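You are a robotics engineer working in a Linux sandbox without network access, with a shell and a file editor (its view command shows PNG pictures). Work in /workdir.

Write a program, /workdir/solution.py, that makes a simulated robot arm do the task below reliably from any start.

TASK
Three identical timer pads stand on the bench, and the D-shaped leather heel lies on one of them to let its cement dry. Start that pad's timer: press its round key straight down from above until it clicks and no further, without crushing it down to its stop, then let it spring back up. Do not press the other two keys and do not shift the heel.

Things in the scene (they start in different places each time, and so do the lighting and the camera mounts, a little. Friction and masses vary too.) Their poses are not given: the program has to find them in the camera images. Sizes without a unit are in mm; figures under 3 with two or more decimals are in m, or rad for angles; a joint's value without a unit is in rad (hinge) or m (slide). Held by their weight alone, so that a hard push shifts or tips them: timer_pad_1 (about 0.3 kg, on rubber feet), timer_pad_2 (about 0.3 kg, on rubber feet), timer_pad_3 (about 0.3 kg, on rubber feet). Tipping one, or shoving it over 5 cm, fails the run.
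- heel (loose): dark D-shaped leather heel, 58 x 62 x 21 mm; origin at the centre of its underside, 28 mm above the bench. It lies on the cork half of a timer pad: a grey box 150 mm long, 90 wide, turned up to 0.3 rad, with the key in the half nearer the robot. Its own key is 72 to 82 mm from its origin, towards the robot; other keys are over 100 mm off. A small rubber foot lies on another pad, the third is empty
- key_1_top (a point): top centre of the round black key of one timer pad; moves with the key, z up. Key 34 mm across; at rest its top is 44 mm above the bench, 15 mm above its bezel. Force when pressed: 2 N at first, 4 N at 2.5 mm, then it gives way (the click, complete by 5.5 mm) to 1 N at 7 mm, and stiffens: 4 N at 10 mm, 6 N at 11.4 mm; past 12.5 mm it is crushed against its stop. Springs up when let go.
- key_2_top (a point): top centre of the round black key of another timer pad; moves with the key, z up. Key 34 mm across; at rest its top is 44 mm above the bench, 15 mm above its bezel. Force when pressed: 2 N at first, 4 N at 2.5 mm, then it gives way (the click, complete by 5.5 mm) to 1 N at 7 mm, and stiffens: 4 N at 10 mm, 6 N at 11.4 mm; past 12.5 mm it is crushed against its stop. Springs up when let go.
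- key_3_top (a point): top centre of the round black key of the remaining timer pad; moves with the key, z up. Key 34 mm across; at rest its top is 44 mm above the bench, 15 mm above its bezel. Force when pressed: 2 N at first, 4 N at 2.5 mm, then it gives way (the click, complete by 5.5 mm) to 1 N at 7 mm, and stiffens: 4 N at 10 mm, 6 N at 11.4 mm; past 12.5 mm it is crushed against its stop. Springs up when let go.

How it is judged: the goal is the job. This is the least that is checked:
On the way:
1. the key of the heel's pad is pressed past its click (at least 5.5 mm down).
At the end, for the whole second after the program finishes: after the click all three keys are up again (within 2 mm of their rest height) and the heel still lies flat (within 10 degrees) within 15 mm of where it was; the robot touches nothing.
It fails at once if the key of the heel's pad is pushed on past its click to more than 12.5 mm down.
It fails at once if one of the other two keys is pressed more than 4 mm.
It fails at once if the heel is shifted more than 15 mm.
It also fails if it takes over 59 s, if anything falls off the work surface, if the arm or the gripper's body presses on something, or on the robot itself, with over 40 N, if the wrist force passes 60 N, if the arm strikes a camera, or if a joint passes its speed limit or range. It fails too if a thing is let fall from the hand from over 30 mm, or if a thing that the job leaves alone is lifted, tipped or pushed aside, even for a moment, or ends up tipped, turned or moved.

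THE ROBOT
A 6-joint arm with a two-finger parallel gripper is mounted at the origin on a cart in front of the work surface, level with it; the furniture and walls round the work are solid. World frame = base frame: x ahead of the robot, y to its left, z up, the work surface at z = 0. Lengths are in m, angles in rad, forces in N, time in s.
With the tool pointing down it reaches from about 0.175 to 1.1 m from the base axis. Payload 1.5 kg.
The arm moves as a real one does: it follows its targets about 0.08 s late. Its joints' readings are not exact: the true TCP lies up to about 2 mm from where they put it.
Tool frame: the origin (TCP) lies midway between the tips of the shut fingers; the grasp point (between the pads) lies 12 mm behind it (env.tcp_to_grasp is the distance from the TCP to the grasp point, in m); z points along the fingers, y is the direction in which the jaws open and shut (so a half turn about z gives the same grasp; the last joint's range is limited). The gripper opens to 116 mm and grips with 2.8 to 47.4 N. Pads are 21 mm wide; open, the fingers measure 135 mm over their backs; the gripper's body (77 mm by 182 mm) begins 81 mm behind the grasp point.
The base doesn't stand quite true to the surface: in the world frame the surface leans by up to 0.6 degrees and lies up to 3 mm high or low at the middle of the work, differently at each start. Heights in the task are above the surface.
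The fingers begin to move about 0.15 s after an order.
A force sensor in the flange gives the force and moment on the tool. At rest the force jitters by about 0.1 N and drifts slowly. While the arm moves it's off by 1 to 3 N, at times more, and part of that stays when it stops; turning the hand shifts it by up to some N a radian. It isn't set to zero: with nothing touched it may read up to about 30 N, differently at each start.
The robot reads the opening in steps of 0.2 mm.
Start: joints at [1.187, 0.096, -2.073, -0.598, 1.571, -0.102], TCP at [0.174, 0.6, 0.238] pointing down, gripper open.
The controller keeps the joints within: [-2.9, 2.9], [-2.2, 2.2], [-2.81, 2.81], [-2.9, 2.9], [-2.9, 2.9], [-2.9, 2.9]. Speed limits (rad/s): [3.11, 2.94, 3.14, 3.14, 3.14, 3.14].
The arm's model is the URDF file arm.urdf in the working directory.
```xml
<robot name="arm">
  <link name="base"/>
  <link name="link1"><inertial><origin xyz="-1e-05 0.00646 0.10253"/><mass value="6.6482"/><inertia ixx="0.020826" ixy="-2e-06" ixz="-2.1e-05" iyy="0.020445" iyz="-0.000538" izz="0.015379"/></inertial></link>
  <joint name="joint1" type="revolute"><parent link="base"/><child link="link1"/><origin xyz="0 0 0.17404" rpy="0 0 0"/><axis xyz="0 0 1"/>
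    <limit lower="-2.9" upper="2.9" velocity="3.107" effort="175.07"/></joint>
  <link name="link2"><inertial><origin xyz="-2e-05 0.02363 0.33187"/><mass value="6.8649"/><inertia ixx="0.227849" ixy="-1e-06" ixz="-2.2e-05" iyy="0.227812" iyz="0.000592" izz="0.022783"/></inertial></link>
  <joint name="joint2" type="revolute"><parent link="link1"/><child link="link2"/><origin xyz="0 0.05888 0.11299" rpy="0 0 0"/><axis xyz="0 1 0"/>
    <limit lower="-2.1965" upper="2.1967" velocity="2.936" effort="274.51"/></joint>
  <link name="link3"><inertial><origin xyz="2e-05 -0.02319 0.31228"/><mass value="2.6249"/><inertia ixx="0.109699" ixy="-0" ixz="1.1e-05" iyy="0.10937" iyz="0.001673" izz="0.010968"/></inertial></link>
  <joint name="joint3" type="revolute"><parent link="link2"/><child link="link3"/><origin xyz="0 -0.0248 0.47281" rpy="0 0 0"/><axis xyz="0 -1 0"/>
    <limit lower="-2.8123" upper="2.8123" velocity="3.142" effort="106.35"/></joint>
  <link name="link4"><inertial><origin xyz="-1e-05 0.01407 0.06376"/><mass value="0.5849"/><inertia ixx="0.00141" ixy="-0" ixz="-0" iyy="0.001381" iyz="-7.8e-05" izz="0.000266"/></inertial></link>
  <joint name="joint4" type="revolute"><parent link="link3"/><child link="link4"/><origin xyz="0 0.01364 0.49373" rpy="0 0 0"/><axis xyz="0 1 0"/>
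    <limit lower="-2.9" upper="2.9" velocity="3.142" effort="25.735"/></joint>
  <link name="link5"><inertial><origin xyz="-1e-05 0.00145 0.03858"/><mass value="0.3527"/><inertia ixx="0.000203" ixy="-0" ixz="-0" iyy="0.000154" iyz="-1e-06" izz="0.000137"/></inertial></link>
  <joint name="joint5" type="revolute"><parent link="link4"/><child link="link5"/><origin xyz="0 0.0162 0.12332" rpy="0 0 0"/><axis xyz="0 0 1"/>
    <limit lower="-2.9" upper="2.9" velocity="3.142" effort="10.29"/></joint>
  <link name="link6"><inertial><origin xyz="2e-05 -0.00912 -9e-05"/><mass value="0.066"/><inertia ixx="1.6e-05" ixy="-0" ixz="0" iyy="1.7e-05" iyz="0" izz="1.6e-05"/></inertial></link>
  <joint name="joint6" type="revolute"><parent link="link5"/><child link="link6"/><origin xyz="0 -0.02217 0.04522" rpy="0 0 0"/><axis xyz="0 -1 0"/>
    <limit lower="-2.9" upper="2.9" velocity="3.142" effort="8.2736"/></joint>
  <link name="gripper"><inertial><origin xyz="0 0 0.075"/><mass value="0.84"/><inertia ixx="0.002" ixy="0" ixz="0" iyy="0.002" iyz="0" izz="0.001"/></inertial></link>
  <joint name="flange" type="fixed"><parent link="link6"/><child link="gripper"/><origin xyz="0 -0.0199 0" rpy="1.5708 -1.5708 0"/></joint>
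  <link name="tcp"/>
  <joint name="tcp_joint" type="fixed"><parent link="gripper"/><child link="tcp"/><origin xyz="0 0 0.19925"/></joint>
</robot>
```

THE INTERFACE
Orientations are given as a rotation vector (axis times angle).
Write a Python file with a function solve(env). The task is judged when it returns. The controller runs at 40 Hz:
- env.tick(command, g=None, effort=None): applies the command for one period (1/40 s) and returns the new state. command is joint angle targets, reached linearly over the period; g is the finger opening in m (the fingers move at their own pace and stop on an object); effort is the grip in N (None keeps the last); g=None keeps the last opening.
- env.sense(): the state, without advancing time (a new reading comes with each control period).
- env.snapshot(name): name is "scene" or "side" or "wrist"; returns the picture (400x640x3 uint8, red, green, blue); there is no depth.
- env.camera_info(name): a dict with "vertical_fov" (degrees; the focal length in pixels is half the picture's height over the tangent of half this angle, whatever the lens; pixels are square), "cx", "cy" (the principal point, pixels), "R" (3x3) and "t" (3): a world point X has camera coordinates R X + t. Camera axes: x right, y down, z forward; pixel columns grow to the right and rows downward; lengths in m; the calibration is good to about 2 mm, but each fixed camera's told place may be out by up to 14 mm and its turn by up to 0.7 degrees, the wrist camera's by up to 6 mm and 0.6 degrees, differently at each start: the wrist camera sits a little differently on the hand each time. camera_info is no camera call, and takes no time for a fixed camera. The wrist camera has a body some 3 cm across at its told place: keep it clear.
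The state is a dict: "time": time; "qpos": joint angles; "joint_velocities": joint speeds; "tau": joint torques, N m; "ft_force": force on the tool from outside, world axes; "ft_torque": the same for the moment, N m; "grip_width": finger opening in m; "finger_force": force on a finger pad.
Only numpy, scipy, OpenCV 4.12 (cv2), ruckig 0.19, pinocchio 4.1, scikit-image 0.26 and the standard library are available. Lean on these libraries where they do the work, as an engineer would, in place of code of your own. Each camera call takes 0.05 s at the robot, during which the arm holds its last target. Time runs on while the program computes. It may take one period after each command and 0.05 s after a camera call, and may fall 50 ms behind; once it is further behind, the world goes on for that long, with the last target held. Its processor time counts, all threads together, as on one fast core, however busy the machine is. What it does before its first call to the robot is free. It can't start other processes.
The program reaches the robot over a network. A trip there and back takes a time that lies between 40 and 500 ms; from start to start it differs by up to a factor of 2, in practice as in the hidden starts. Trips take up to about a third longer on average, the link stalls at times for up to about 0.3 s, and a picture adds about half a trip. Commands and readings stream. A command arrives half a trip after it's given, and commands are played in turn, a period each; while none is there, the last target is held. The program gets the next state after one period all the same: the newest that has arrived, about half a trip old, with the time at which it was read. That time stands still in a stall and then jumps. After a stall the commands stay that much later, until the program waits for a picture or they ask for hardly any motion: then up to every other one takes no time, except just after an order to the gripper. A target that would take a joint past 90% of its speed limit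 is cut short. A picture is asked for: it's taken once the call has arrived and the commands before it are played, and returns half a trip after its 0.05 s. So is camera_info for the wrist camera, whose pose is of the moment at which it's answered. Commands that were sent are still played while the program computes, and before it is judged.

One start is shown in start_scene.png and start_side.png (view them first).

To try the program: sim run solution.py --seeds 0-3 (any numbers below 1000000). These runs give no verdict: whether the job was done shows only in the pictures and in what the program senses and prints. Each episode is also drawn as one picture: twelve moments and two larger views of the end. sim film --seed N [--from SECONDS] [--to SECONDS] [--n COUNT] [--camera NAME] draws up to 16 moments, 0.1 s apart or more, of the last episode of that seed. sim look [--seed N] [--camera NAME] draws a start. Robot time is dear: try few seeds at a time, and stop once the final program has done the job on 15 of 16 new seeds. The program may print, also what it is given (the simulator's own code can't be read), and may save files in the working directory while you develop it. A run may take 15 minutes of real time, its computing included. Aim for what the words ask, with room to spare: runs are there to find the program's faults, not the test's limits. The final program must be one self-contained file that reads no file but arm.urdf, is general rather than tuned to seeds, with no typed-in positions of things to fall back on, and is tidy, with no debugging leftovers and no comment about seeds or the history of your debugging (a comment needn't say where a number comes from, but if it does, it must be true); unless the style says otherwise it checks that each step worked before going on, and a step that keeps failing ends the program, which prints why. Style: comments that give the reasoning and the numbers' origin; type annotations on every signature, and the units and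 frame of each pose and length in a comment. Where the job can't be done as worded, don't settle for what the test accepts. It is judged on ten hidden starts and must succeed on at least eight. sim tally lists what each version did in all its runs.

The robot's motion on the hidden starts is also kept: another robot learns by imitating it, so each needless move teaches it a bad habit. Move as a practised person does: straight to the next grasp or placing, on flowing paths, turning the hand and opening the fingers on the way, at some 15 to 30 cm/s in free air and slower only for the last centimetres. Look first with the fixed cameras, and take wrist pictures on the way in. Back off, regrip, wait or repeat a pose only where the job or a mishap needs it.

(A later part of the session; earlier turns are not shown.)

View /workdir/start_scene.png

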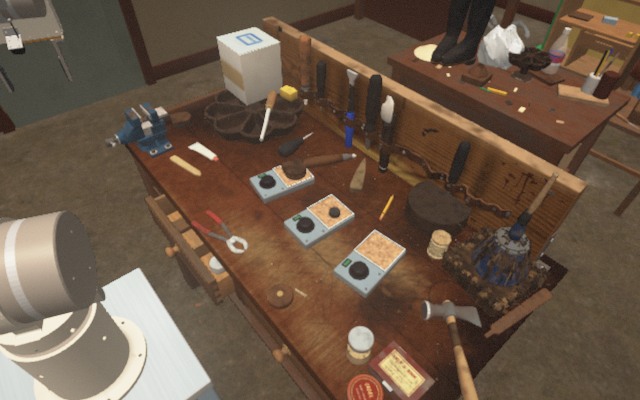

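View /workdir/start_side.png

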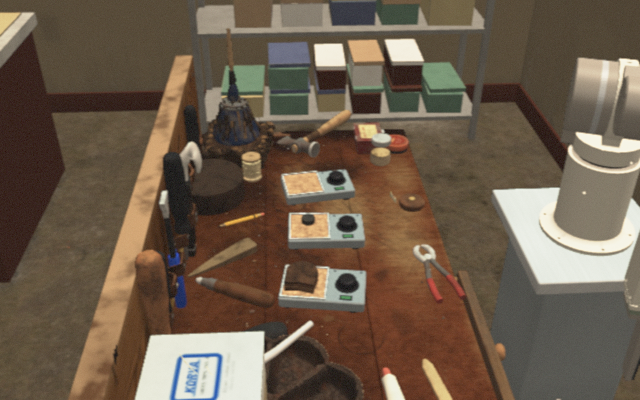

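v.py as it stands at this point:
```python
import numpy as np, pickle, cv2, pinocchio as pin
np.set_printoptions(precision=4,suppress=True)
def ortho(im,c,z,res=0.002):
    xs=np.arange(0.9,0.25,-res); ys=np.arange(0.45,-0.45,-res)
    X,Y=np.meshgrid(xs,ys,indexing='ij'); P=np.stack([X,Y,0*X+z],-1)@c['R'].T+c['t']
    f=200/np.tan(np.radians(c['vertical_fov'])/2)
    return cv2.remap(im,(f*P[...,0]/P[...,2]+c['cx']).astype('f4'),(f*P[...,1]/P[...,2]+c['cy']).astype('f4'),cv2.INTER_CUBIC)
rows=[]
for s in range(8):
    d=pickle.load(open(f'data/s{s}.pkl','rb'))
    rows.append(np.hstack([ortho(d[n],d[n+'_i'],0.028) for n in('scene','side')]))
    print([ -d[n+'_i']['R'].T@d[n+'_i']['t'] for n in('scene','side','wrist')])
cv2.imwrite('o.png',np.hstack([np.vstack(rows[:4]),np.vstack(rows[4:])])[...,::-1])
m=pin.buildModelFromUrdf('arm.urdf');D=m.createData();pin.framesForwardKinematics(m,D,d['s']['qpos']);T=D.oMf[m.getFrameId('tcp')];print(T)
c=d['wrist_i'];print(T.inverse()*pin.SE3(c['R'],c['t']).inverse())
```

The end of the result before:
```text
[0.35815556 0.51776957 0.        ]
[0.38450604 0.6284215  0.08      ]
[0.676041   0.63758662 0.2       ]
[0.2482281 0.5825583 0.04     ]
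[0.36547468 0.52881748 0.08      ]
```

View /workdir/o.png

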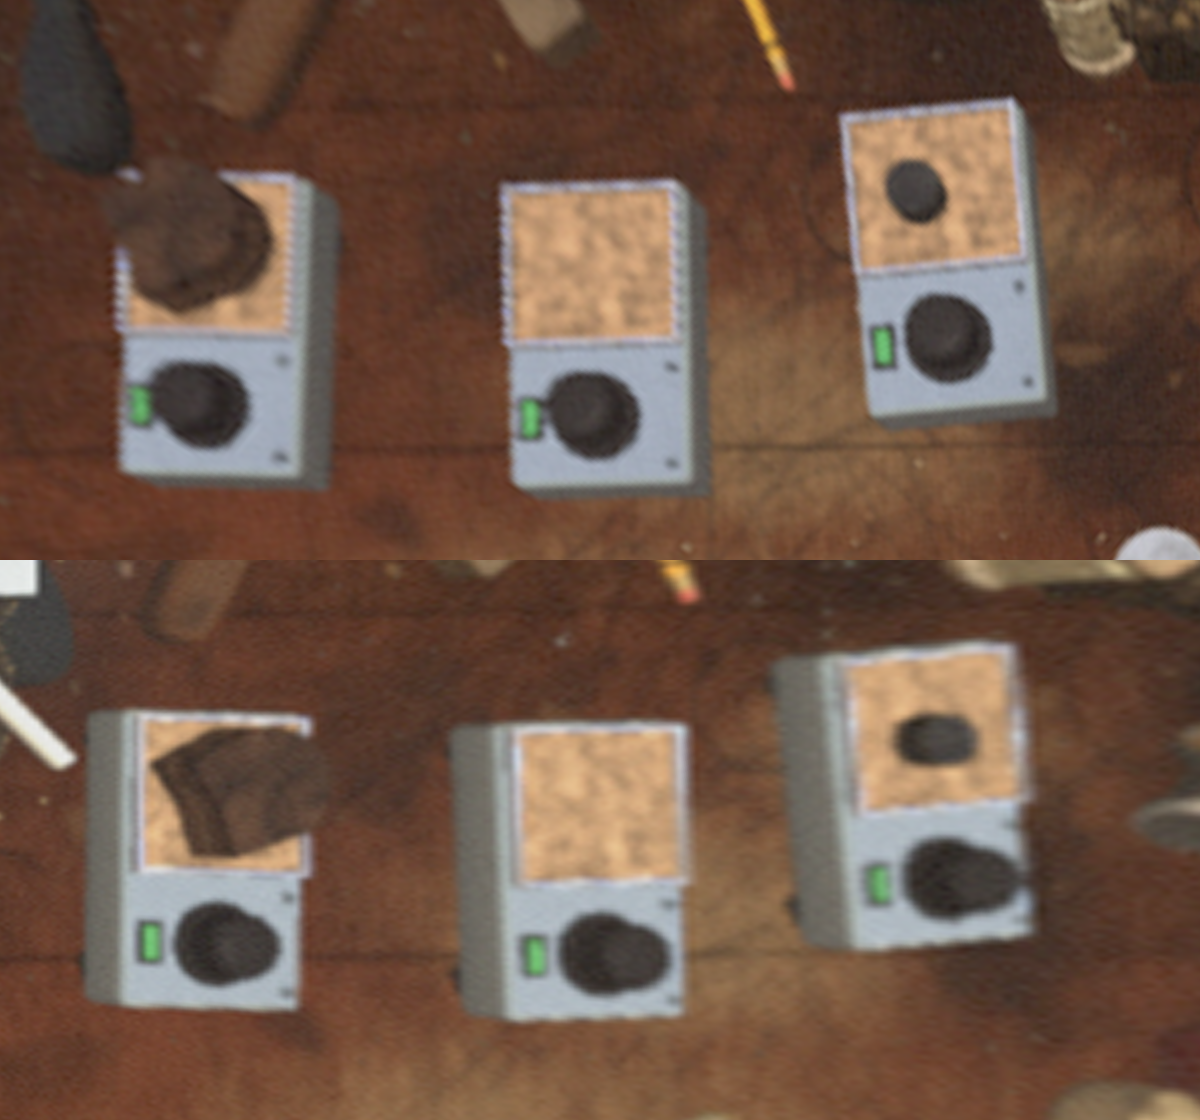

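```bash
cd /workdir; cat > solution.py <<'E'
"""Start the timer of the pad on which the leather heel lies.

1. The two fixed cameras find the three pads and tell which one carries the heel.
2. The hand goes straight to a point over that pad's key, shutting its fingers on the way.
3. One wrist picture confirms the heel and places the key closely.
4. The fingertips go down, feel the key's top, push past the click and rise again.

Units are m, rad, s and N. Points are in the world frame (x ahead, y left, z up, the bench at
z = 0) unless a comment says otherwise. The pad frame has its origin on the key's axis and its
x axis towards the cork.
"""
from dataclasses import dataclass
from typing import Any

import cv2
import numpy as np
import pinocchio as pin
from ruckig import InputParameter, OutputParameter, Result, Ruckig, Synchronization

PERIOD = 1 / 40  # s

# The pads, from the task's text (m; heights above the bench).
KEY_TOP = 0.044
KEY_RADIUS = 0.017
PAD_TOP = 0.028
PAD_WIDTH = 0.090
KEY_TO_HEEL = 0.077  # the middle of 72 to 82 mm
# The key's force (N) against its depth (m), from the task's text.
KEY_DEPTHS = np.array([0.0, 0.0025, 0.007, 0.010, 0.0114])
KEY_FORCES = np.array([2.0, 4.0, 1.0, 4.0, 6.0])
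# Measured in rectified camera pictures (m, pad frame).
BEZEL_RADIUS = 0.0215
KEY_TO_PAD_END = 0.037

MIN_MATCH = 0.55
MIN_HEEL_COVER = 0.45

LOOK_HEIGHT = 0.100
FEEL_HEIGHT = 0.012
LEAVE_HEIGHT = 0.040
PRESS_DEPTH = 0.008
HEIGHT_DOUBT = 0.009
TRAVEL_SPEED = 0.28
APPROACH_SPEED = 0.16
PRESS_SPEED = 0.012


class JobFailed(Exception):
    """A step did not work; the message says why."""


@dataclass
class View:
    """A picture with its camera: a world point X (m) has camera coordinates R X + t."""
    image: np.ndarray  # RGB
    K: np.ndarray  # intrinsic matrix, pixels
    R: np.ndarray
    t: np.ndarray  # m

    @property
    def eye(self) -> np.ndarray:
        """The camera's place (m, world)."""
        return -self.R.T @ self.t


@dataclass
class Pad:
    """One timer pad as a camera sees it."""
    key: np.ndarray  # x, y of the key's axis (m, world)
    yaw: float  # of the pad frame about world z (rad)
    match: float  # correlation with the drawn pad, at most 1
    cover: float  # share of the cork's middle that something dark hides


def take_view(env: Any, name: str) -> View:
    """Take a picture and fetch the calibration that goes with it."""
    image = env.snapshot(name)
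    info = env.camera_info(name)
    focal = image.shape[0] / 2 / np.tan(np.radians(info["vertical_fov"]) / 2)
    K = np.array([[focal, 0, info["cx"]], [0, focal, info["cy"]], [0, 0, 1]])
    return View(image, K, np.asarray(info["R"]), np.asarray(info["t"]))


def plan_view(view: View, corner: np.ndarray, size: np.ndarray, cell: float) -> np.ndarray:
    """Rectify the picture to the plane of the pads' tops; columns run along x, rows along y.

    corner is the area's lowest x, y (m, world), size its extent (m), cell a pixel's side (m).
    """
    origin = view.R @ np.append(corner, PAD_TOP) + view.t
    to_image = view.K @ np.column_stack([view.R[:, :2] * cell, origin])
    shape = tuple(int(n) for n in np.round(size / cell))
    return cv2.warpPerspective(view.image, to_image, shape,
                               flags=cv2.INTER_LINEAR | cv2.WARP_INVERSE_MAP).astype(np.float32)


def parallax(view: View, place: np.ndarray, height: float) -> tuple[np.ndarray, float]:
    """Shift (m) and scale in the plan view of a thing at x, y = place and z = height (m, world)."""
    scale = (view.eye[2] - PAD_TOP) / (view.eye[2] - height)
    return (place - view.eye[:2]) * (scale - 1), scale


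def draw_pad(view: View, place: np.ndarray, yaw: float, cell: float) -> np.ndarray:
    """The key's half of a pad at place (m, world) and yaw (rad), as a plan view would show it.

    It is centred on the key's axis, with pixels of side cell (m).
    """
    half = round(0.056 / cell)
    x, y = np.meshgrid(*2 * [np.arange(-half, half + 1) * cell])
    along = x * np.cos(yaw) + y * np.sin(yaw)
    across = y * np.cos(yaw) - x * np.sin(yaw)
    light = (along > -KEY_TO_PAD_END) & (abs(across) < PAD_WIDTH / 2)
    light &= np.hypot(x, y) > BEZEL_RADIUS
    for height in np.linspace(PAD_TOP, KEY_TOP, 4):
        shift, scale = parallax(view, place, height)
        light &= np.hypot(x - shift[0], y - shift[1]) > KEY_RADIUS * scale
    return light.astype(np.float32)


def cork_cover(plan: np.ndarray, key: np.ndarray, cork: np.ndarray, cell: float) -> float:
    """Dark share of the cork's middle. key and cork are plan-view pixels of side cell (m)."""
    red = np.ascontiguousarray(plan[..., 0])

    def square(centre: np.ndarray, side: float) -> np.ndarray:
        return cv2.getRectSubPix(red, 2 * (round(side / cell),), tuple(map(float, centre)))

    grey = np.percentile(square(key, 0.066), 75)
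    return float(np.mean(square(cork, 0.054) < 0.85 * grey))


def find_pads(view: View, centre: np.ndarray, size: np.ndarray, cell: float,
              count: int) -> list[Pad]:
    """The best count pads in the area of this centre and size (m, world), on a grid of cell (m)."""
    corner = centre - size / 2
    plan = plan_view(view, corner, size, cell)
    blue = np.ascontiguousarray(plan[..., 2])
    yaws = np.linspace(-0.32, 0.32, 9)
    drawings = [draw_pad(view, centre, yaw, cell) for yaw in yaws]
    scores = np.array([cv2.matchTemplate(blue, d, cv2.TM_CCOEFF_NORMED) for d in drawings])
    best = scores.max(axis=0)
    pads = []
    for _ in range(count):
        _, match, _, peak = cv2.minMaxLoc(best)
        if match < MIN_MATCH:
            break
        cv2.circle(best, peak, round(PAD_WIDTH / cell), -1.0, cv2.FILLED)
        yaw = float(yaws[scores[:, peak[1], peak[0]].argmax()])
        pixel = np.array(peak) + drawings[0].shape[0] // 2
        key = corner + pixel * cell
        to_heel = KEY_TO_HEEL * np.array([np.cos(yaw), np.sin(yaw)])
        to_heel += parallax(view, key + to_heel, PAD_TOP + 0.005)[0]
        pads.append(Pad(key, yaw, match, cork_cover(plan, pixel, pixel + to_heel / cell, cell)))
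    return pads


class Arm:
    """Moves the TCP along smooth paths with the fingers shut and pointing down.

    A pose is x, y, z of the TCP (m, world) and the yaw of the tool's x axis (rad, world).
    """

    def __init__(self, env: Any) -> None:
        self.env = env
        self.model = pin.buildModelFromUrdf("arm.urdf")
        self.data = self.model.createData()
        self.tcp = self.model.getFrameId("tcp")
        self.state = env.sense()
        self.q = np.array(self.state["qpos"])
        start = self.forward(self.q)
        self.planner = Ruckig(4, PERIOD)
        self.motion = InputParameter(4)
        self.output = OutputParameter(4)
        yaw = np.arctan2(start.rotation[1, 0], start.rotation[0, 0])
        self.motion.current_position = [*start.translation, yaw]
        self.motion.max_acceleration = [0.7, 0.7, 0.7, 3.0]
        self.motion.max_jerk = [4.0, 4.0, 4.0, 20.0]

    def forward(self, q: np.ndarray) -> pin.SE3:
        pin.framesForwardKinematics(self.model, self.data, q)
        return self.data.oMf[self.tcp].copy()

    def inverse(self, pose: np.ndarray) -> np.ndarray:
        rotation = pin.rpy.rpyToMatrix(np.pi, 0.0, pose[3])
        q = self.q.copy()
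        for _ in range(20):
            now = self.forward(q)
            error = np.append(pose[:3] - now.translation, pin.log3(rotation @ now.rotation.T))
            if np.linalg.norm(error) < 1e-6:
                return q
            jacobian = pin.computeFrameJacobian(self.model, self.data, q, self.tcp,
                                                pin.LOCAL_WORLD_ALIGNED)
            q += np.linalg.solve(jacobian, error)
            q = np.clip(q, self.model.lowerPositionLimit, self.model.upperPositionLimit)
        raise JobFailed(f"the pose {pose.round(3)} is out of reach")

    def height(self) -> float:
        return float(self.forward(np.asarray(self.state["qpos"])).translation[2])

    def aim(self, point: np.ndarray, speed: float, straight: bool, end_vz: float = 0.0) -> None:
        way = point - self.motion.current_position[:3]
        if straight:
            speed *= abs(way).max() / np.linalg.norm(way)
        self.motion.synchronization = Synchronization.Phase if straight else Synchronization.No
        self.motion.max_velocity = [speed, speed, speed, 1.0]
        self.motion.target_position = [*point, 0.0]
        self.motion.target_velocity = [0.0, 0.0, end_vz, 0.0]

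    def step(self) -> bool:
        result = self.planner.update(self.motion, self.output)
        self.output.pass_to_input(self.motion)
        self.q = self.inverse(np.array(self.output.new_position))
        self.state = self.env.tick(self.q, g=0.0, effort=20.0)
        return result == Result.Finished

    def move(self, point: np.ndarray, speed: float, straight: bool, end_vz: float = 0.0) -> None:
        self.aim(point, speed, straight, end_vz)
        while not self.step():
            pass


def felt_top(heights, forces):
    tops = np.arange(heights.min(), KEY_TOP + HEIGHT_DOUBT, 0.0001)
    if len(tops) == 0 or len(heights) < 5:
        return heights.min()
    rest = forces - np.interp(tops[:, None] - heights, KEY_DEPTHS + 1e-6, KEY_FORCES, left=0.0)
    return tops[rest.var(axis=1).argmin()]


def solve(env: Any) -> None:
    arm = Arm(env)
    keys = []
    for name in ("scene", "side"):
        pads = find_pads(take_view(env, name), np.array([0.55, 0.0]), np.array([0.6, 0.96]), 0.002, 3)
        keys.append(max(pads, key=lambda p: p.cover).key)
    key = np.mean(keys, axis=0)
    arm.move(np.append(key, KEY_TOP + LOOK_HEIGHT), TRAVEL_SPEED, True)
    pad = find_pads(take_view(env, "wrist"), key, np.array([0.28, 0.2]), 0.001, 1)[0]
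    print(keys, pad)
    key = pad.key
    arm.move(np.append(key, KEY_TOP + FEEL_HEIGHT), APPROACH_SPEED, False, -PRESS_SPEED)
    H, F = [], []
    top = KEY_TOP + HEIGHT_DOUBT
    for _ in range(300):
        arm.aim(np.append(key, top - PRESS_DEPTH), PRESS_SPEED, False)
        arm.step()
        h = arm.height()
        if h < KEY_TOP + FEEL_HEIGHT:
            H.append(h); F.append(arm.state["ft_force"][2])
            top = np.clip(felt_top(np.array(H), np.array(F)), KEY_TOP - HEIGHT_DOUBT, KEY_TOP + HEIGHT_DOUBT)
        if top - h > PRESS_DEPTH - 0.0003:
            break
    print(top, h)
    arm.move(np.append(key, KEY_TOP + LEAVE_HEIGHT), APPROACH_SPEED, False)
    for _ in range(20):
        arm.step()
E
cat > rec.txt <<'E'


_solve = solve
def solve(env):
    import pickle
    L = dict(ticks=[], pics=[], infos=[])
    class W:
        tcp_to_grasp = env.tcp_to_grasp
        def sense(s): return env.sense()
        def tick(s, q, g=None, effort=None):
            r = env.tick(q, g=g, effort=effort); L["ticks"].append((np.array(q), r)); return r
        def snapshot(s, n):
            r = env.snapshot(n); L["pics"].append((n, r, len(L["ticks"]))); return r
        def camera_info(s, n):
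            r = env.camera_info(n); L["infos"].append((n, r, env.sense())); return r
    try: _solve(W())
    finally:
        k = int(L["pics"][0][1].sum()); print("REC", k)
        pickle.dump(L, open(f"/workdir/data/r_{k}.pkl", "wb"))
E
cat > dev.sh <<'E'
cat solution.py rec.txt > dev.py; sim run dev.py --seeds $1 | tee dev.log
awk '/^seed/{s=$2;sub(":","",s)} /REC/{system("mv data/r_"$2".pkl data/run"s".pkl")}' dev.log
E
cat > t1.py <<'E'
import pickle,time,numpy as np,solution as S
np.set_printoptions(precision=3,suppress=True)
S.MIN_MATCH=0
for s in range(8):
    d=pickle.load(open(f'data/s{s}.pkl','rb'))
    class E:
        snapshot=lambda n:d[n]; camera_info=lambda n:d[n+'_i']
    for n in('scene','side'):
        t=time.process_time();P=S.find_pads(S.take_view(E,n),np.array([.55,0]),np.array([.6,.96]),.002,4)
        print(s,n[:2],round(time.process_time()-t,2),*[f"{p.key} {p.yaw:+.2f} m{p.match:.2f} c{p.cover:.2f} |" for p in sorted(P[:3],key=lambda p:p.key[1])+P[3:]])
E
python t1.py
```

```text
0 sc 0.04 [ 0.494 -0.156] -0.16 m0.76 c0.96 | [0.516 0.014] +0.00 m0.84 c0.31 | [0.508 0.186] -0.16 m0.83 c0.00 | [0.408 0.412] +0.24 m0.54 c0.87 |
0 si 0.03 [ 0.494 -0.126] -0.08 m0.63 c0.89 | [0.514 0.034] +0.00 m0.75 c0.32 | [0.502 0.196] -0.16 m0.76 c0.00 | [0.644 0.316] +0.32 m0.59 c0.14 |
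1 sc 0.03 [ 0.5   -0.196] -0.16 m0.87 c0.23 | [ 0.484 -0.022] +0.32 m0.81 c0.88 | [0.498 0.186] +0.16 m0.83 c0.00 | [0.408 0.39 ] +0.24 m0.55 c0.91 |
1 si 0.03 [ 0.494 -0.192] -0.16 m0.81 c0.27 | [ 0.478 -0.016] +0.32 m0.70 c0.97 | [0.494 0.194] +0.16 m0.83 c0.00 | [0.638 0.404] -0.24 m0.59 c0.09 |
2 sc 0.03 [ 0.468 -0.164] -0.08 m0.83 c0.00 | [0.496 0.028] -0.32 m0.83 c0.29 | [0.468 0.188] -0.16 m0.77 c0.96 | [0.396 0.408] +0.24 m0.55 c0.87 |
2 si 0.02 [ 0.498 -0.13 ] -0.16 m0.67 c0.00 | [0.522 0.056] -0.32 m0.73 c0.26 | [0.496 0.212] +0.00 m0.60 c0.62 | [0.654 0.416] -0.32 m0.58 c0.08 |
3 sc 0.03 [ 0.47  -0.156] -0.24 m0.85 c0.26 | [ 0.456 -0.02 ] +0.24 m0.80 c0.82 | [0.494 0.19 ] +0.08 m0.84 c0.00 | [0.396 0.38 ] +0.24 m0.57 c0.92 |
3 si 0.03 [ 0.474 -0.162] -0.32 m0.83 c0.35 | [ 0.462 -0.02 ] +0.32 m0.68 c0.99 | [0.502 0.196] +0.00 m0.80 c0.00 | [0.648 0.42 ] -0.24 m0.58 c0.11 |
4 sc 0.03 [ 0.51  -0.176] +0.08 m0.85 c0.27 | [0.47 0.  ] +0.00 m0.85 c0.00 | [0.476 0.196] -0.08 m0.79 c0.94 | [0.394 0.4  ] +0.24 m0.55 c0.91 |
4 si 0.02 [ 0.522 -0.168] +0.16 m0.78 c0.34 | [0.484 0.004] +0.00 m0.78 c0.00 | [0.49  0.196] +0.00 m0.70 c0.92 | [0.646 0.396] -0.24 m0.57 c0.11 |
5 sc 0.03 [ 0.458 -0.162] +0.00 m0.86 c0.86 | [ 0.46  -0.008] +0.00 m0.87 c0.00 | [0.514 0.202] -0.32 m0.85 c0.27 | [0.398 0.388] +0.24 m0.56 c0.91 |
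5 si 0.03 [ 0.466 -0.142] +0.00 m0.79 c0.95 | [0.466 0.008] -0.08 m0.83 c0.00 | [0.52  0.214] -0.32 m0.85 c0.26 | [0.638 0.412] -0.24 m0.59 c0.13 |
6 sc 0.03 [ 0.514 -0.186] +0.08 m0.84 c0.90 | [0.538 0.004] +0.32 m0.87 c0.00 | [0.504 0.2  ] -0.24 m0.83 c0.31 | [0.406 0.418] +0.24 m0.55 c0.87 |
6 si 0.02 [ 0.504 -0.186] +0.08 m0.74 c0.95 | [ 0.53  -0.002] +0.32 m0.81 c0.00 | [0.498 0.192] -0.24 m0.80 c0.30 | [0.648 0.42 ] -0.24 m0.59 c0.12 |
7 sc 0.03 [ 0.504 -0.178] -0.08 m0.80 c0.94 | [0.474 0.008] +0.08 m0.87 c0.28 | [0.498 0.198] +0.00 m0.84 c0.00 | [0.4 0.4] +0.24 m0.55 c0.88 |
7 si 0.03 [ 0.52  -0.162] +0.00 m0.68 c0.86 | [0.484 0.02 ] +0.08 m0.82 c0.30 | [0.506 0.206] +0.00 m0.81 c0.00 | [0.646 0.398] -0.32 m0.57 c0.11 |
```

```bash
cd /workdir; python - <<'E'
s=open('solution.py').read()
a=s.index("    half = round(0.056"); b=s.index("def cork_cover")
s=s[:a]+'''    half = round(0.064 / cell)
    steps = np.arange(-half, half + 1) * cell
    grid = np.stack(np.meshgrid(steps, steps), axis=-1)
    turn = pin.rpy.rpyToMatrix(0.0, 0.0, yaw)[:2, :2]

    def layer(height: float) -> np.ndarray:
        """Where each pixel's ray passes this height (m): x, y in the pad frame (m)."""
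        shift, scale = parallax(view, place, height)
        return (grid - shift) / scale @ turn

    drawing = np.zeros(grid.shape[:2], np.float32)
    for height, shade in ((0.003, 0.4), (0.015, 0.4), (0.026, 1.0)):
        drawing[(abs(layer(height)) < [KEY_TO_PAD_END, PAD_WIDTH / 2]).all(axis=-1)] = shade
    drawing[np.linalg.norm(grid, axis=-1) < BEZEL_RADIUS] = 0.0
    for height in np.linspace(PAD_TOP, KEY_TOP, 4)[1:]:
        drawing[np.linalg.norm(layer(height), axis=-1) < KEY_RADIUS] = 0.0
    return drawing


'''+s[b:]
s=s.replace("blue = np.ascontiguousarray(plan[..., 2])","blue = np.maximum(plan[..., 2] - 0.5 * plan[..., 0], 0)")
open('solution.py','w').write(s)
E
python t1.py; sh dev.sh 1-2
```

```text
0 sc 0.04 [ 0.5   -0.154] -0.24 m0.82 c0.91 | [0.522 0.016] +0.00 m0.82 c0.31 | [0.51  0.186] -0.16 m0.82 c0.00 | [ 0.574 -0.316] -0.32 m0.43 c0.92 |
0 si 0.03 [ 0.498 -0.128] -0.24 m0.79 c0.92 | [0.516 0.034] +0.00 m0.77 c0.32 | [0.504 0.194] -0.16 m0.77 c0.00 | [0.698 0.336] +0.00 m0.47 c0.24 |
1 sc 0.03 [ 0.504 -0.194] -0.16 m0.81 c0.23 | [ 0.49 -0.02] +0.32 m0.83 c0.93 | [0.502 0.188] +0.16 m0.82 c0.00 | [0.476 0.408] +0.24 m0.49 c1.00 |
1 si 0.03 [ 0.496 -0.194] -0.16 m0.81 c0.28 | [ 0.48  -0.018] +0.32 m0.82 c1.00 | [0.494 0.19 ] +0.16 m0.79 c0.00 | [0.696 0.324] +0.08 m0.47 c0.26 |
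2 sc 0.03 [ 0.472 -0.164] -0.08 m0.81 c0.00 | [0.498 0.03 ] -0.32 m0.85 c0.29 | [0.474 0.188] -0.16 m0.83 c0.96 | [ 0.784 -0.114] +0.32 m0.49 c0.60 |
2 si 0.03 [ 0.5   -0.132] -0.08 m0.69 c0.00 | [0.524 0.054] -0.32 m0.76 c0.28 | [0.498 0.204] -0.16 m0.74 c0.92 | [0.71  0.346] +0.00 m0.47 c0.27 |
3 sc 0.03 [ 0.472 -0.156] -0.32 m0.81 c0.26 | [ 0.462 -0.018] +0.32 m0.82 c0.94 | [0.496 0.19 ] +0.08 m0.81 c0.00 | [0.462 0.4  ] +0.32 m0.49 c1.00 |
3 si 0.03 [ 0.476 -0.164] -0.32 m0.82 c0.35 | [ 0.464 -0.022] +0.24 m0.80 c1.00 | [0.504 0.194] +0.00 m0.80 c0.00 | [0.704 0.318] +0.00 m0.47 c0.24 |
4 sc 0.03 [ 0.514 -0.174] +0.08 m0.83 c0.27 | [0.476 0.002] +0.00 m0.83 c0.00 | [0.48  0.196] +0.00 m0.82 c0.99 | [0.462 0.414] +0.24 m0.47 c1.00 |
4 si 0.03 [ 0.522 -0.17 ] +0.08 m0.83 c0.35 | [0.486 0.002] +0.00 m0.82 c0.00 | [0.49  0.192] -0.08 m0.80 c0.99 | [0.76 0.37] +0.00 m0.53 c0.41 |
5 sc 0.03 [ 0.464 -0.16 ] +0.00 m0.78 c0.95 | [ 0.464 -0.006] +0.00 m0.78 c0.00 | [0.516 0.204] -0.32 m0.78 c0.27 | [0.464 0.41 ] +0.32 m0.50 c1.00 |
5 si 0.03 [ 0.468 -0.144] -0.08 m0.81 c0.99 | [0.468 0.008] +0.00 m0.78 c0.00 | [0.522 0.21 ] -0.32 m0.73 c0.27 | [0.754 0.368] +0.00 m0.52 c0.38 |
6 sc 0.03 [ 0.52  -0.182] +0.00 m0.82 c0.93 | [0.542 0.006] +0.32 m0.85 c0.00 | [0.506 0.202] -0.16 m0.82 c0.31 | [ 0.588 -0.302] -0.32 m0.42 c0.89 |
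6 si 0.03 [ 0.506 -0.188] +0.00 m0.83 c0.99 | [ 0.53  -0.004] +0.32 m0.83 c0.00 | [0.5   0.188] -0.24 m0.80 c0.30 | [0.764 0.378] +0.00 m0.51 c0.03 |
7 sc 0.03 [ 0.51  -0.178] -0.08 m0.81 c0.95 | [0.478 0.01 ] +0.08 m0.81 c0.28 | [0.502 0.2  ] +0.00 m0.80 c0.00 | [ 0.784 -0.124] +0.32 m0.48 c0.31 |
7 si 0.03 [ 0.522 -0.166] -0.08 m0.84 c0.94 | [0.486 0.018] +0.08 m0.80 c0.30 | [0.508 0.204] +0.00 m0.79 c0.00 | [0.72  0.038] +0.32 m0.49 c0.79 |
seed 1: ran (10.42 s)
  peaks (forces smoothed over 0.04 s; joint_speed as a share of its limit): {'wrist_N': 4.67, 'joint_speed': 0.21}
  printed:
    [array([ 0.49, -0.02]), array([ 0.48 , -0.018])] Pad(key=array([ 0.483, -0.014]), yaw=0.32, match=0.8546136021614075, cover=0.9444444444444444)
    0.04478123201643769 0.036981232016437465
    REC 69645608
seed 2: ran (10.51 s)
  peaks (forces smoothed over 0.04 s; joint_speed as a share of its limit): {'wrist_N': 4.62, 'joint_speed': 0.18}
  printed:
    [array([0.474, 0.188]), array([0.498, 0.204])] Pad(key=array([0.475, 0.176]), yaw=-0.16, match=0.8444119095802307, cover=0.9307270233196159)
    0.045164059721922015 0.03726405972192179
    REC 62885590
seed 1 drawn, picture: /workdir/pics/film_10_1.png
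seed 2 drawn, picture: /workdir/pics/film_10_2.png
2 run
```

```bash
cd /workdir; python -c "import matplotlib" ; cat > pl.py <<'E'
import sys,pickle,numpy as np,cv2,pinocchio as pin,solution as S
m=pin.buildModelFromUrdf('arm.urdf');D=m.createData()
def fk(q):
    pin.framesForwardKinematics(m,D,np.array(q));return D.oMf[m.getFrameId('tcp')].translation.copy()
def load(s):
    L=pickle.load(open(f'data/run{s}.pkl','rb'));T=L['ticks']
    return L,np.array([r['time'] for q,r in T]),np.array([fk(q) for q,r in T]),np.array([fk(r['qpos']) for q,r in T]),np.array([r['ft_force'] for q,r in T])
if __name__=="__main__":
  rows=[]
  for s in sys.argv[1:]:
    L,t,c,p,f=load(s)
    w=[x for x in L['pics'] if x[0]=='wrist'][0]; im=np.ascontiguousarray(w[1][...,::-1]); i0=w[2]
    _,info,st=[x for x in L['infos'] if x[0]=='wrist'][0]
    P=info['R']@fk(st['qpos'])+info['t'];F=200/np.tan(np.radians(info['vertical_fov'])/2)
    cv2.drawMarker(im,(round(F*P[0]/P[2]+info['cx']),round(F*P[1]/P[2]+info['cy'])),(0,0,255),cv2.MARKER_CROSS,8)
    A=np.full((400,640,3),255,'u1');B=A.copy();f0=f[i0]
    for k in range(-3,8):
        for X in(A,B):cv2.line(X,(0,280-40*k),(640,280-40*k),(220,220,220) if k else (0,0,0))
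    for z in range(30,70,5):cv2.line(A,((70-z)*16,0),((70-z)*16,400),(220,220,220));cv2.putText(A,str(z),((70-z)*16,395),0,.4,(0,0,0))
    lo=p[:,2].argmin()
    for i in range(i0,len(t)):cv2.circle(A,(int((70-p[i,2]*1e3)*16),int(280-40*(f[i,2]-f0[2]))),2,(255,0,0) if i<=lo else (0,0,255),-1)
    for k,col in enumerate([(0,0,255),(0,160,0),(255,0,0)]):cv2.polylines(B,[np.c_[t*640/t[-1],280-40*(f[:,k]-f0[k])].astype('i4')],False,col)
    cv2.polylines(B,[np.c_[t*640/t[-1],400-p[:,2]*1600].astype('i4')],False,(0,0,0))
    cv2.putText(A,s,(5,20),0,.7,(0,0,0))
    rows.append(np.hstack([im,A,B]))
  cv2.imwrite('o.png',np.vstack(rows))
E
python pl.py 1 2
```

View /workdir/o.png

View /workdir/pics/film_10_1.png

```text
Traceback (most recent call last):
  File "<string>", line 1, in <module>
    import matplotlib
ModuleNotFoundError: No module named 'matplotlib'
```

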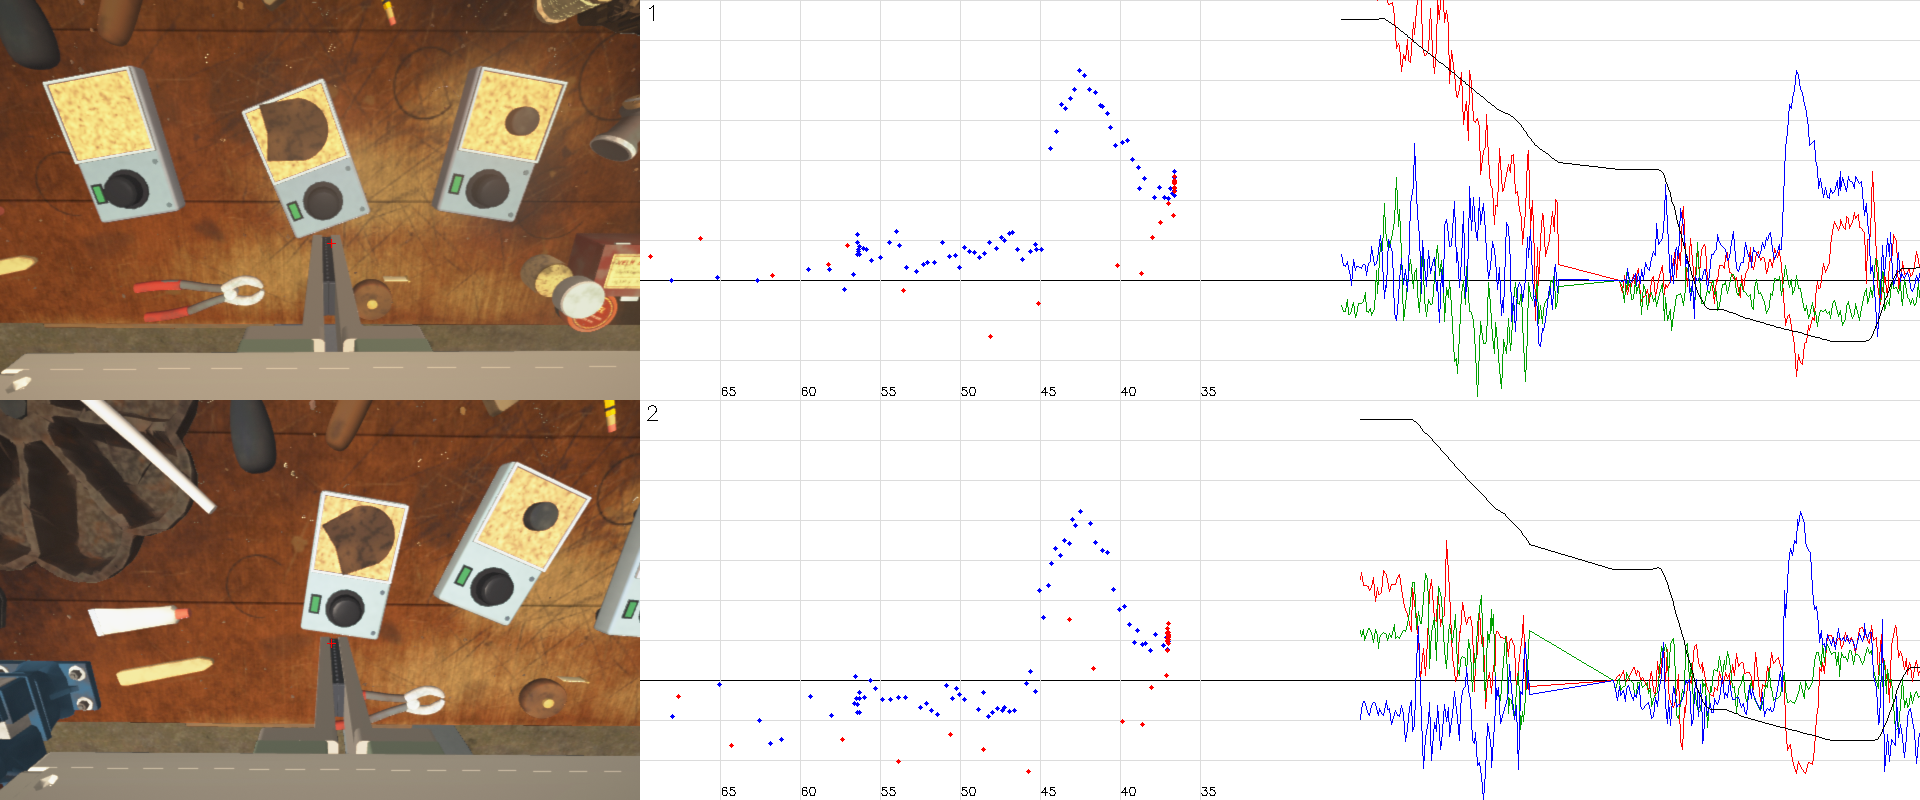

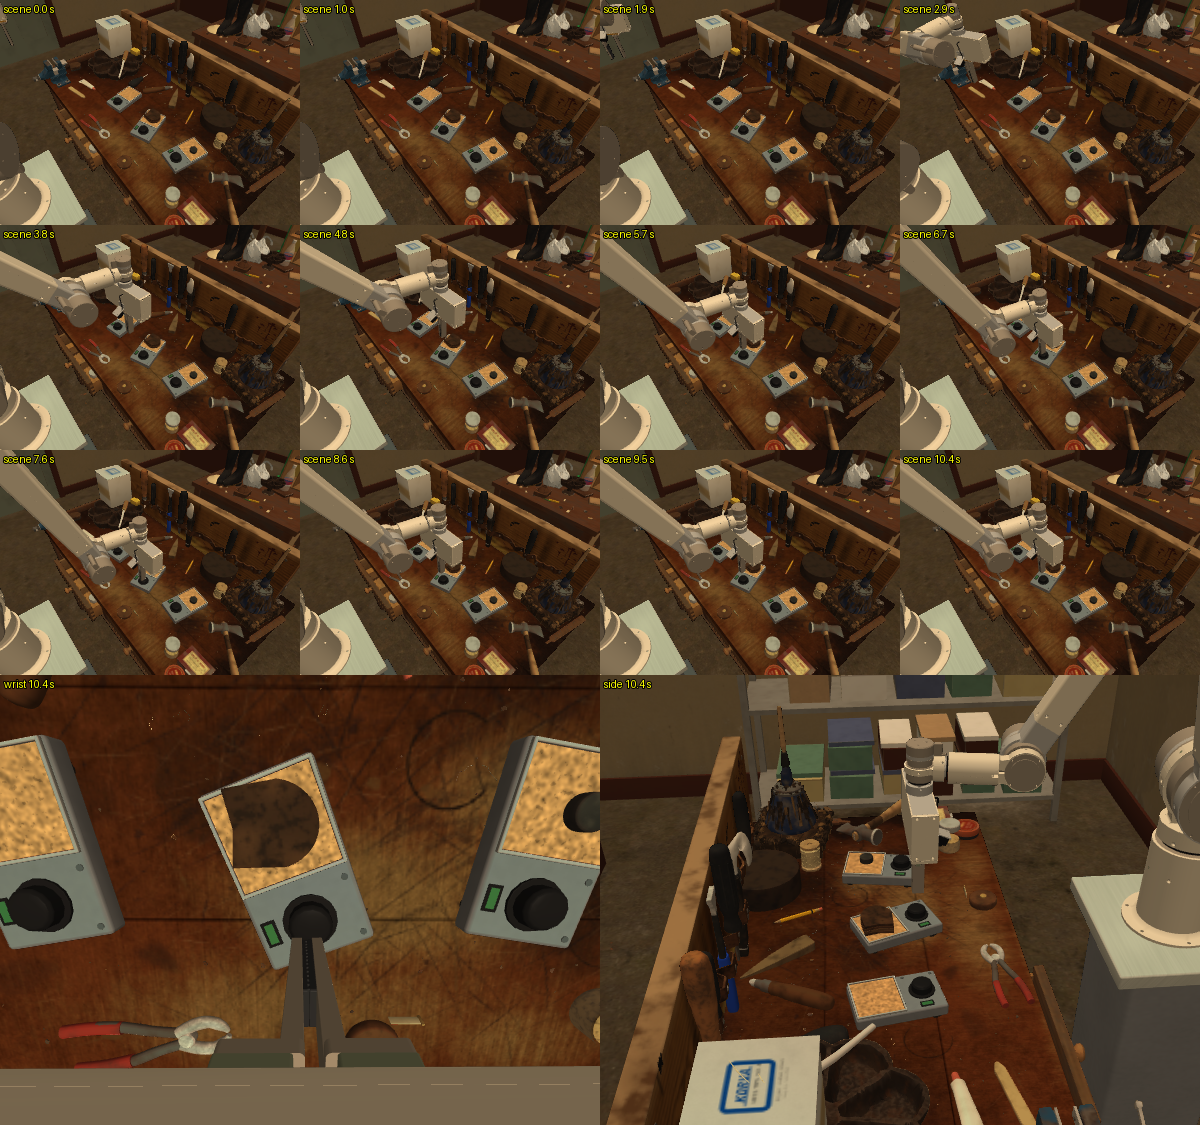

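```bash
cd /workdir; python - <<'E'
from pl import *
np.set_printoptions(precision=1,suppress=True,linewidth=150)
L,t,c,p,f=load(1)
i0=L['pics'][2][2]
for i in list(range(0,i0,6))+list(range(i0,len(t),2)): print(i,round(t[i],3),c[i]*1e3,p[i]*1e3,f[i]-f[i0],round(L['ticks'][i][1]['grip_width'],4))
E
sim film --seed 1 --from 8 --to 10 --n 6 --camera wrist
```

```text
0 0.85 [173.7 599.9 237.7] [173.6 599.9 237.7] [ 7.4 -0.6  0.6] 0.1161
6 0.992 [175.4 596.3 237.1] [173.6 599.9 237.7] [ 7.5 -0.8 -0.1] 0.1161
12 1.15 [184.  579.3 234.6] [173.6 599.9 237.7] [ 7.6 -0.5  0.4] 0.1161
18 1.3 [199.9 547.6 229.8] [173.7 599.9 237.7] [ 7.2 -0.7  0.4] 0.1139
24 1.433 [218.6 510.6 224.2] [177.7 594.5 238.1] [ 8.8  1.9 -0.5] 0.0986
30 1.608 [237.3 473.4 218.5] [190.9 566.  232.9] [ 5.8  2.6 -1. ] 0.0758
36 1.75 [256.  436.2 212.9] [208.  531.4 227.7] [ 6.  -0.1 -0.3] 0.0572
42 1.9 [274.7 399.  207.3] [227.  493.7 222.1] [ 7.  -0.3  1.6] 0.0376
48 2.05 [293.4 361.8 201.6] [245.8 456.5 216.6] [ 5.7 -0.5  0.7] 0.018
54 2.2 [312.1 324.6 196. ] [263.6 420.9 211.2] [ 6.5  0.1 -1.1] 0.0018
60 2.342 [330.8 287.5 190.4] [281.1 386.4 206. ] [ 4.9 -0.   0.8] 0.0005
66 2.5 [349.5 250.3 184.8] [300.8 347.  200. ] [ 5.2 -0.4  0.5] 0.0005
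72 2.642 [368.2 213.1 179.1] [318.5 311.9 194.8] [ 4.9 -0.8  1.2] 0.0005
78 2.8 [386.9 175.9 173.5] [338.2 272.7 188.9] [ 3.2 -1.6  1.9] 0.0005
84 2.95 [405.6 138.7 167.9] [357.  235.5 183.3] [ 1.4 -1.8  0.8] 0.0005
90 3.083 [424.3 101.6 162.2] [373.9 202.5 179.9] [ 2.2 -1.5 -0.8] 0.0005
96 3.242 [443.1  64.4 156.6] [394.2 163.3 175.4] [ 2.2 -0.1 -1.3] 0.0005
102 3.408 [461.6  27.5 151. ] [411.8 121.4 166.1] [ 3.1 -1.4  1.1] 0.0005
108 3.55 [476.5  -2.2 146.5] [426.4  86.3 158.2] [ 0.8 -0.  -0.7] 0.0005
114 3.708 [483.8 -16.7 144.3] [446.5  47.5 152.8] [ 1.  -0.4 -0.2] 0.0005
120 3.817 [485. -19. 144.] [459.6  21.7 149. ] [ 1.9 -0.5 -0.3] 0.0005
122 4.683 [485. -19. 144.] [484.8 -19.2 143.9] [0. 0. 0.] 0.0005
124 4.742 [484.7 -18.7 143.7] [484.8 -19.2 143.9] [ 0.1 -0.6  0. ] 0.0005
126 4.792 [484.  -17.8 142.7] [484.9 -19.2 143.9] [-0.4 -0.2  0.3] 0.0005
128 4.842 [483.3 -16.4 140.4] [484.9 -19.2 143.9] [-0.2 -0.5 -0. ] 0.0005
130 4.892 [483.  -15.  136.5] [484.9 -19.2 143.9] [-0.2 -0.   0.2] 0.0005
132 4.942 [483.  -14.2 130.9] [484.9 -19.2 144. ] [ 0.3 -0.1  0.2] 0.0005
134 4.983 [483. -14. 124.] [484.9 -19.2 144. ] [-0.5 -0.9  0.3] 0.0005
136 5.042 [483.  -14.  116.3] [484.9 -19.2 144. ] [-0.4 -0.3  0.4] 0.0005
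138 5.092 [483.  -14.  108.3] [485.  -19.2 144. ] [-0.6 -0.4  0.2] 0.0005
140 5.142 [483.  -14.  100.3] [485.6 -19.3 144.3] [ 0.1 -0.5  0.7] 0.0005
142 5.192 [483.  -14.   92.3] [486.6 -19.1 144.3] [-0.3 -0.7  1.4] 0.0005
144 5.208 [483.  -14.   84.3] [487.1 -18.9 144.2] [ 0.  -0.4  0.9] 0.0005
146 5.292 [483.  -14.   76.6] [489.2 -17.2 140.2] [-0.4 -1.   1.6] 0.0005
148 5.342 [483.  -14.   69.8] [489.3 -16.2 134.2] [-0.2 -1.   1.4] 0.0005
150 5.4 [483.  -14.   64.2] [488.7 -15.7 125. ] [-0.  -1.3  0.6] 0.0005
152 5.442 [483.  -14.   60.4] [488.2 -15.6 117.7] [ 0.8 -0.6  0.7] 0.0005
154 5.492 [483. -14.  58.] [487.7 -15.5 108.9] [ 0.8 -0.4  0.5] 0.0005
156 5.542 [483.  -14.   56.8] [487.4 -15.5 100.3] [ 1.7 -0.5  1.5] 0.0005
158 5.583 [483.  -14.   56.1] [487.3 -15.5  93.3] [ 0.6 -0.2  0.6] 0.0005
160 5.617 [483.  -14.   55.5] [487.3 -15.5  87.8] [-0.2  0.3  0.6] 0.0005
162 5.683 [483.  -14.   54.9] [487.1 -15.4  77.3] [ 0.5 -0.1 -0. ] 0.0005
164 5.725 [483.  -14.   54.3] [486.8 -15.4  71.3] [ 0.2 -0.2  0.1] 0.0005
166 5.775 [483.  -14.   53.7] [486.4 -15.3  65.1] [0.1 0.1 0.1] 0.0005
168 5.842 [483.  -14.   53.1] [485.7 -15.2  59.5] [ 0.9 -0.6  0.3] 0.0005
170 5.892 [483.  -14.   52.5] [485.1 -15.1  57.2] [-0.  -0.2 -0.2] 0.0005
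172 5.942 [483.  -14.   51.9] [484.8 -15.1  56.4] [-0.1 -0.1  0.6] 0.0005
174 5.992 [483.  -14.   51.3] [484.7 -15.   56.3] [-0.6 -0.4  0.7] 0.0005
176 6.033 [483.  -14.   50.7] [484.7 -14.9  56.4] [-0.  -0.8  1.1] 0.0005
178 6.092 [483.  -14.   50.1] [484.7 -14.7  56.3] [ 0.4 -0.1  0.8] 0.0005
180 6.133 [483.  -14.   49.5] [484.6 -14.5  55.8] [ 0.6 -0.   0.8] 0.0005
182 6.192 [483.  -14.   48.9] [484.3 -14.3  55. ] [ 0.2 -0.1  0.6] 0.0005
184 6.25 [483.  -14.   48.3] [483.9 -14.2  53.9] [0.1 0.1 1.2] 0.0005
186 6.283 [483.  -14.   47.7] [483.8 -14.1  53.3] [ 0.1 -0.3  0.3] 0.0005
188 6.342 [483.  -14.   47.1] [483.5 -14.   52.3] [-0.4 -0.1  0.4] 0.0005
190 6.383 [483.  -14.   46.5] [483.4 -14.   51.6] [-0.2 -0.3  0.4] 0.0005
192 6.45 [483.  -14.   45.9] [483.2 -14.   50.6] [ 0.3 -0.4  0.6] 0.0005
194 6.492 [483.  -14.   45.3] [483.2 -14.   50.1] [ 0.4 -0.6  0.3] 0.0005
196 6.542 [483.  -14.   44.7] [483.1 -14.   49.4] [ 0.4 -0.2  0.7] 0.0005
198 6.592 [483.  -14.   44.1] [483.1 -14.   48.8] [ 0.7 -0.3  0.6] 0.0005
200 6.642 [483.  -14.   43.5] [483.1 -14.   48.2] [ 0.6 -0.4  0.9] 0.0005
202 6.7 [483.  -14.   42.9] [483.1 -14.   47.4] [ 0.2 -0.8  1.1] 0.0005
204 6.742 [483.  -14.   42.3] [483.  -14.   46.9] [ 0.5 -0.7  1.2] 0.0005
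206 6.783 [483.  -14.   41.7] [483.  -14.   46.4] [ 0.3 -0.4  0.8] 0.0005
208 6.808 [483.  -14.   41.1] [483.  -14.   46.1] [0.8 0.  0.5] 0.0005
210 6.875 [483.  -14.   40.5] [483.  -14.   45.3] [ 0.7 -0.   0.9] 0.0005
212 6.908 [483.  -14.   39.9] [483.  -14.   44.9] [ 0.4 -0.4  0.8] 0.0005
214 6.992 [483.  -14.   39.3] [483.1 -14.   44. ] [-0.9  0.   3.7] 0.0005
216 7.042 [483.  -14.   38.7] [483.1 -14.   43.4] [-1.2  0.   4.3] 0.0005
218 7.092 [483.  -14.   38.1] [483.1 -14.   42.8] [-1.6 -0.3  4.8] 0.0005
220 7.142 [483.  -14.   37.5] [483.1 -14.   42.2] [-1.9 -0.2  5.1] 0.0005
222 7.2 [483. -14.  37.] [483.1 -14.   41.5] [-2.1 -0.5  4.7] 0.0005
224 7.233 [483.  -14.   36.8] [483.  -14.   41.1] [-1.6 -0.8  4.3] 0.0005
226 7.275 [483.  -14.   36.9] [483.  -14.   40.6] [-1.1 -1.   3.8] 0.0005
228 7.333 [483.  -14.   36.9] [483.  -14.   39.8] [-0.9 -0.6  3.4] 0.0005
230 7.383 [483.  -14.   36.8] [483.  -14.   39.2] [-0.4 -0.8  3. ] 0.0005
232 7.417 [483.  -14.   36.8] [483.  -14.   38.8] [-0.2 -1.   2.3] 0.0005
234 7.492 [483.  -14.   36.8] [482.9 -14.   37.8] [ 0.4 -0.8  2.1] 0.0005
236 7.542 [483.  -14.   36.9] [482.9 -13.9  37.2] [ 0.3 -0.8  2.1] 0.0005
238 7.583 [483.  -14.   36.8] [482.9 -13.9  36.8] [ 0.9 -1.   2.3] 0.0005
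240 7.633 [483.  -14.   36.8] [482.9 -13.9  36.6] [ 1.5 -0.5  2.2] 0.0005
242 7.692 [483.  -14.   37.6] [482.9 -13.9  36.6] [ 1.2 -0.9  2.1] 0.0005
244 7.725 [483.  -14.   39.5] [482.9 -13.9  36.6] [ 1.5 -0.8  2.2] 0.0005
246 7.792 [483. -14.  43.] [482.9 -13.9  36.6] [ 1.3 -1.   2.3] 0.0005
248 7.825 [483. -14.  48.] [482.9 -13.9  36.6] [ 1.5 -0.5  2.6] 0.0005
250 7.892 [483. -14.  54.] [482.9 -13.9  36.6] [ 1.4 -1.   2.4] 0.0005
252 7.933 [483.  -14.   60.5] [482.9 -13.9  36.6] [ 1.5 -0.6  2.6] 0.0005
254 7.983 [483.  -14.   66.9] [482.9 -13.9  36.6] [ 1.3 -1.   2.4] 0.0005
256 8.05 [483.  -14.   72.9] [482.9 -13.9  36.6] [ 1.2 -0.3  1.6] 0.0005
258 8.1 [483.  -14.   77.8] [482.8 -13.9  37.5] [ 1.  -0.6  1.4] 0.0005
260 8.117 [483.  -14.   81.2] [482.6 -13.9  38. ] [ 1.  -0.4  1.1] 0.0005
262 8.158 [483.  -14.   83.1] [481.9 -13.8  40.1] [ 2.7 -0.4  0.4] 0.0005
264 8.233 [483.  -14.   83.9] [481.8 -13.8  48.1] [-0.1  0.5 -1.4] 0.0005
266 8.3 [483. -14.  84.] [481.8 -13.8  57. ] [-0.2  0.2  0.9] 0.0005
268 8.333 [483. -14.  84.] [481.8 -13.7  61.7] [ 0.2 -0.8  0.1] 0.0005
270 8.392 [483. -14.  84.] [481.6 -13.7  69.4] [ 0.4 -0.6  0.6] 0.0005
272 8.433 [483. -14.  84.] [481.5 -13.7  74. ] [ 0.6 -0.   0.2] 0.0005
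274 8.492 [483. -14.  84.] [481.1 -13.6  78.8] [ 1.  -0.2  0.1] 0.0005
276 8.542 [483. -14.  84.] [480.7 -13.6  81.2] [ 0.1 -0.1 -0. ] 0.0005
278 8.575 [483. -14.  84.] [480.5 -13.5  82.1] [ 0.5 -0.6  0.1] 0.0005
280 8.642 [483. -14.  84.] [480.1 -13.5  82.4] [ 0.2 -0.4  0.2] 0.0005
282 8.692 [483. -14.  84.] [479.9 -13.4  82.2] [ 0.1 -0.6 -0.2] 0.0005
284 8.742 [483. -14.  84.] [480.3 -13.5  82.4] [ 0.4 -0.6 -0.2] 0.0005
286 8.792 [483. -14.  84.] [480.9 -13.6  82.8] [ 0.5 -0.  -0.1] 0.0005
picture: /workdir/pics/part_0_1.png
```

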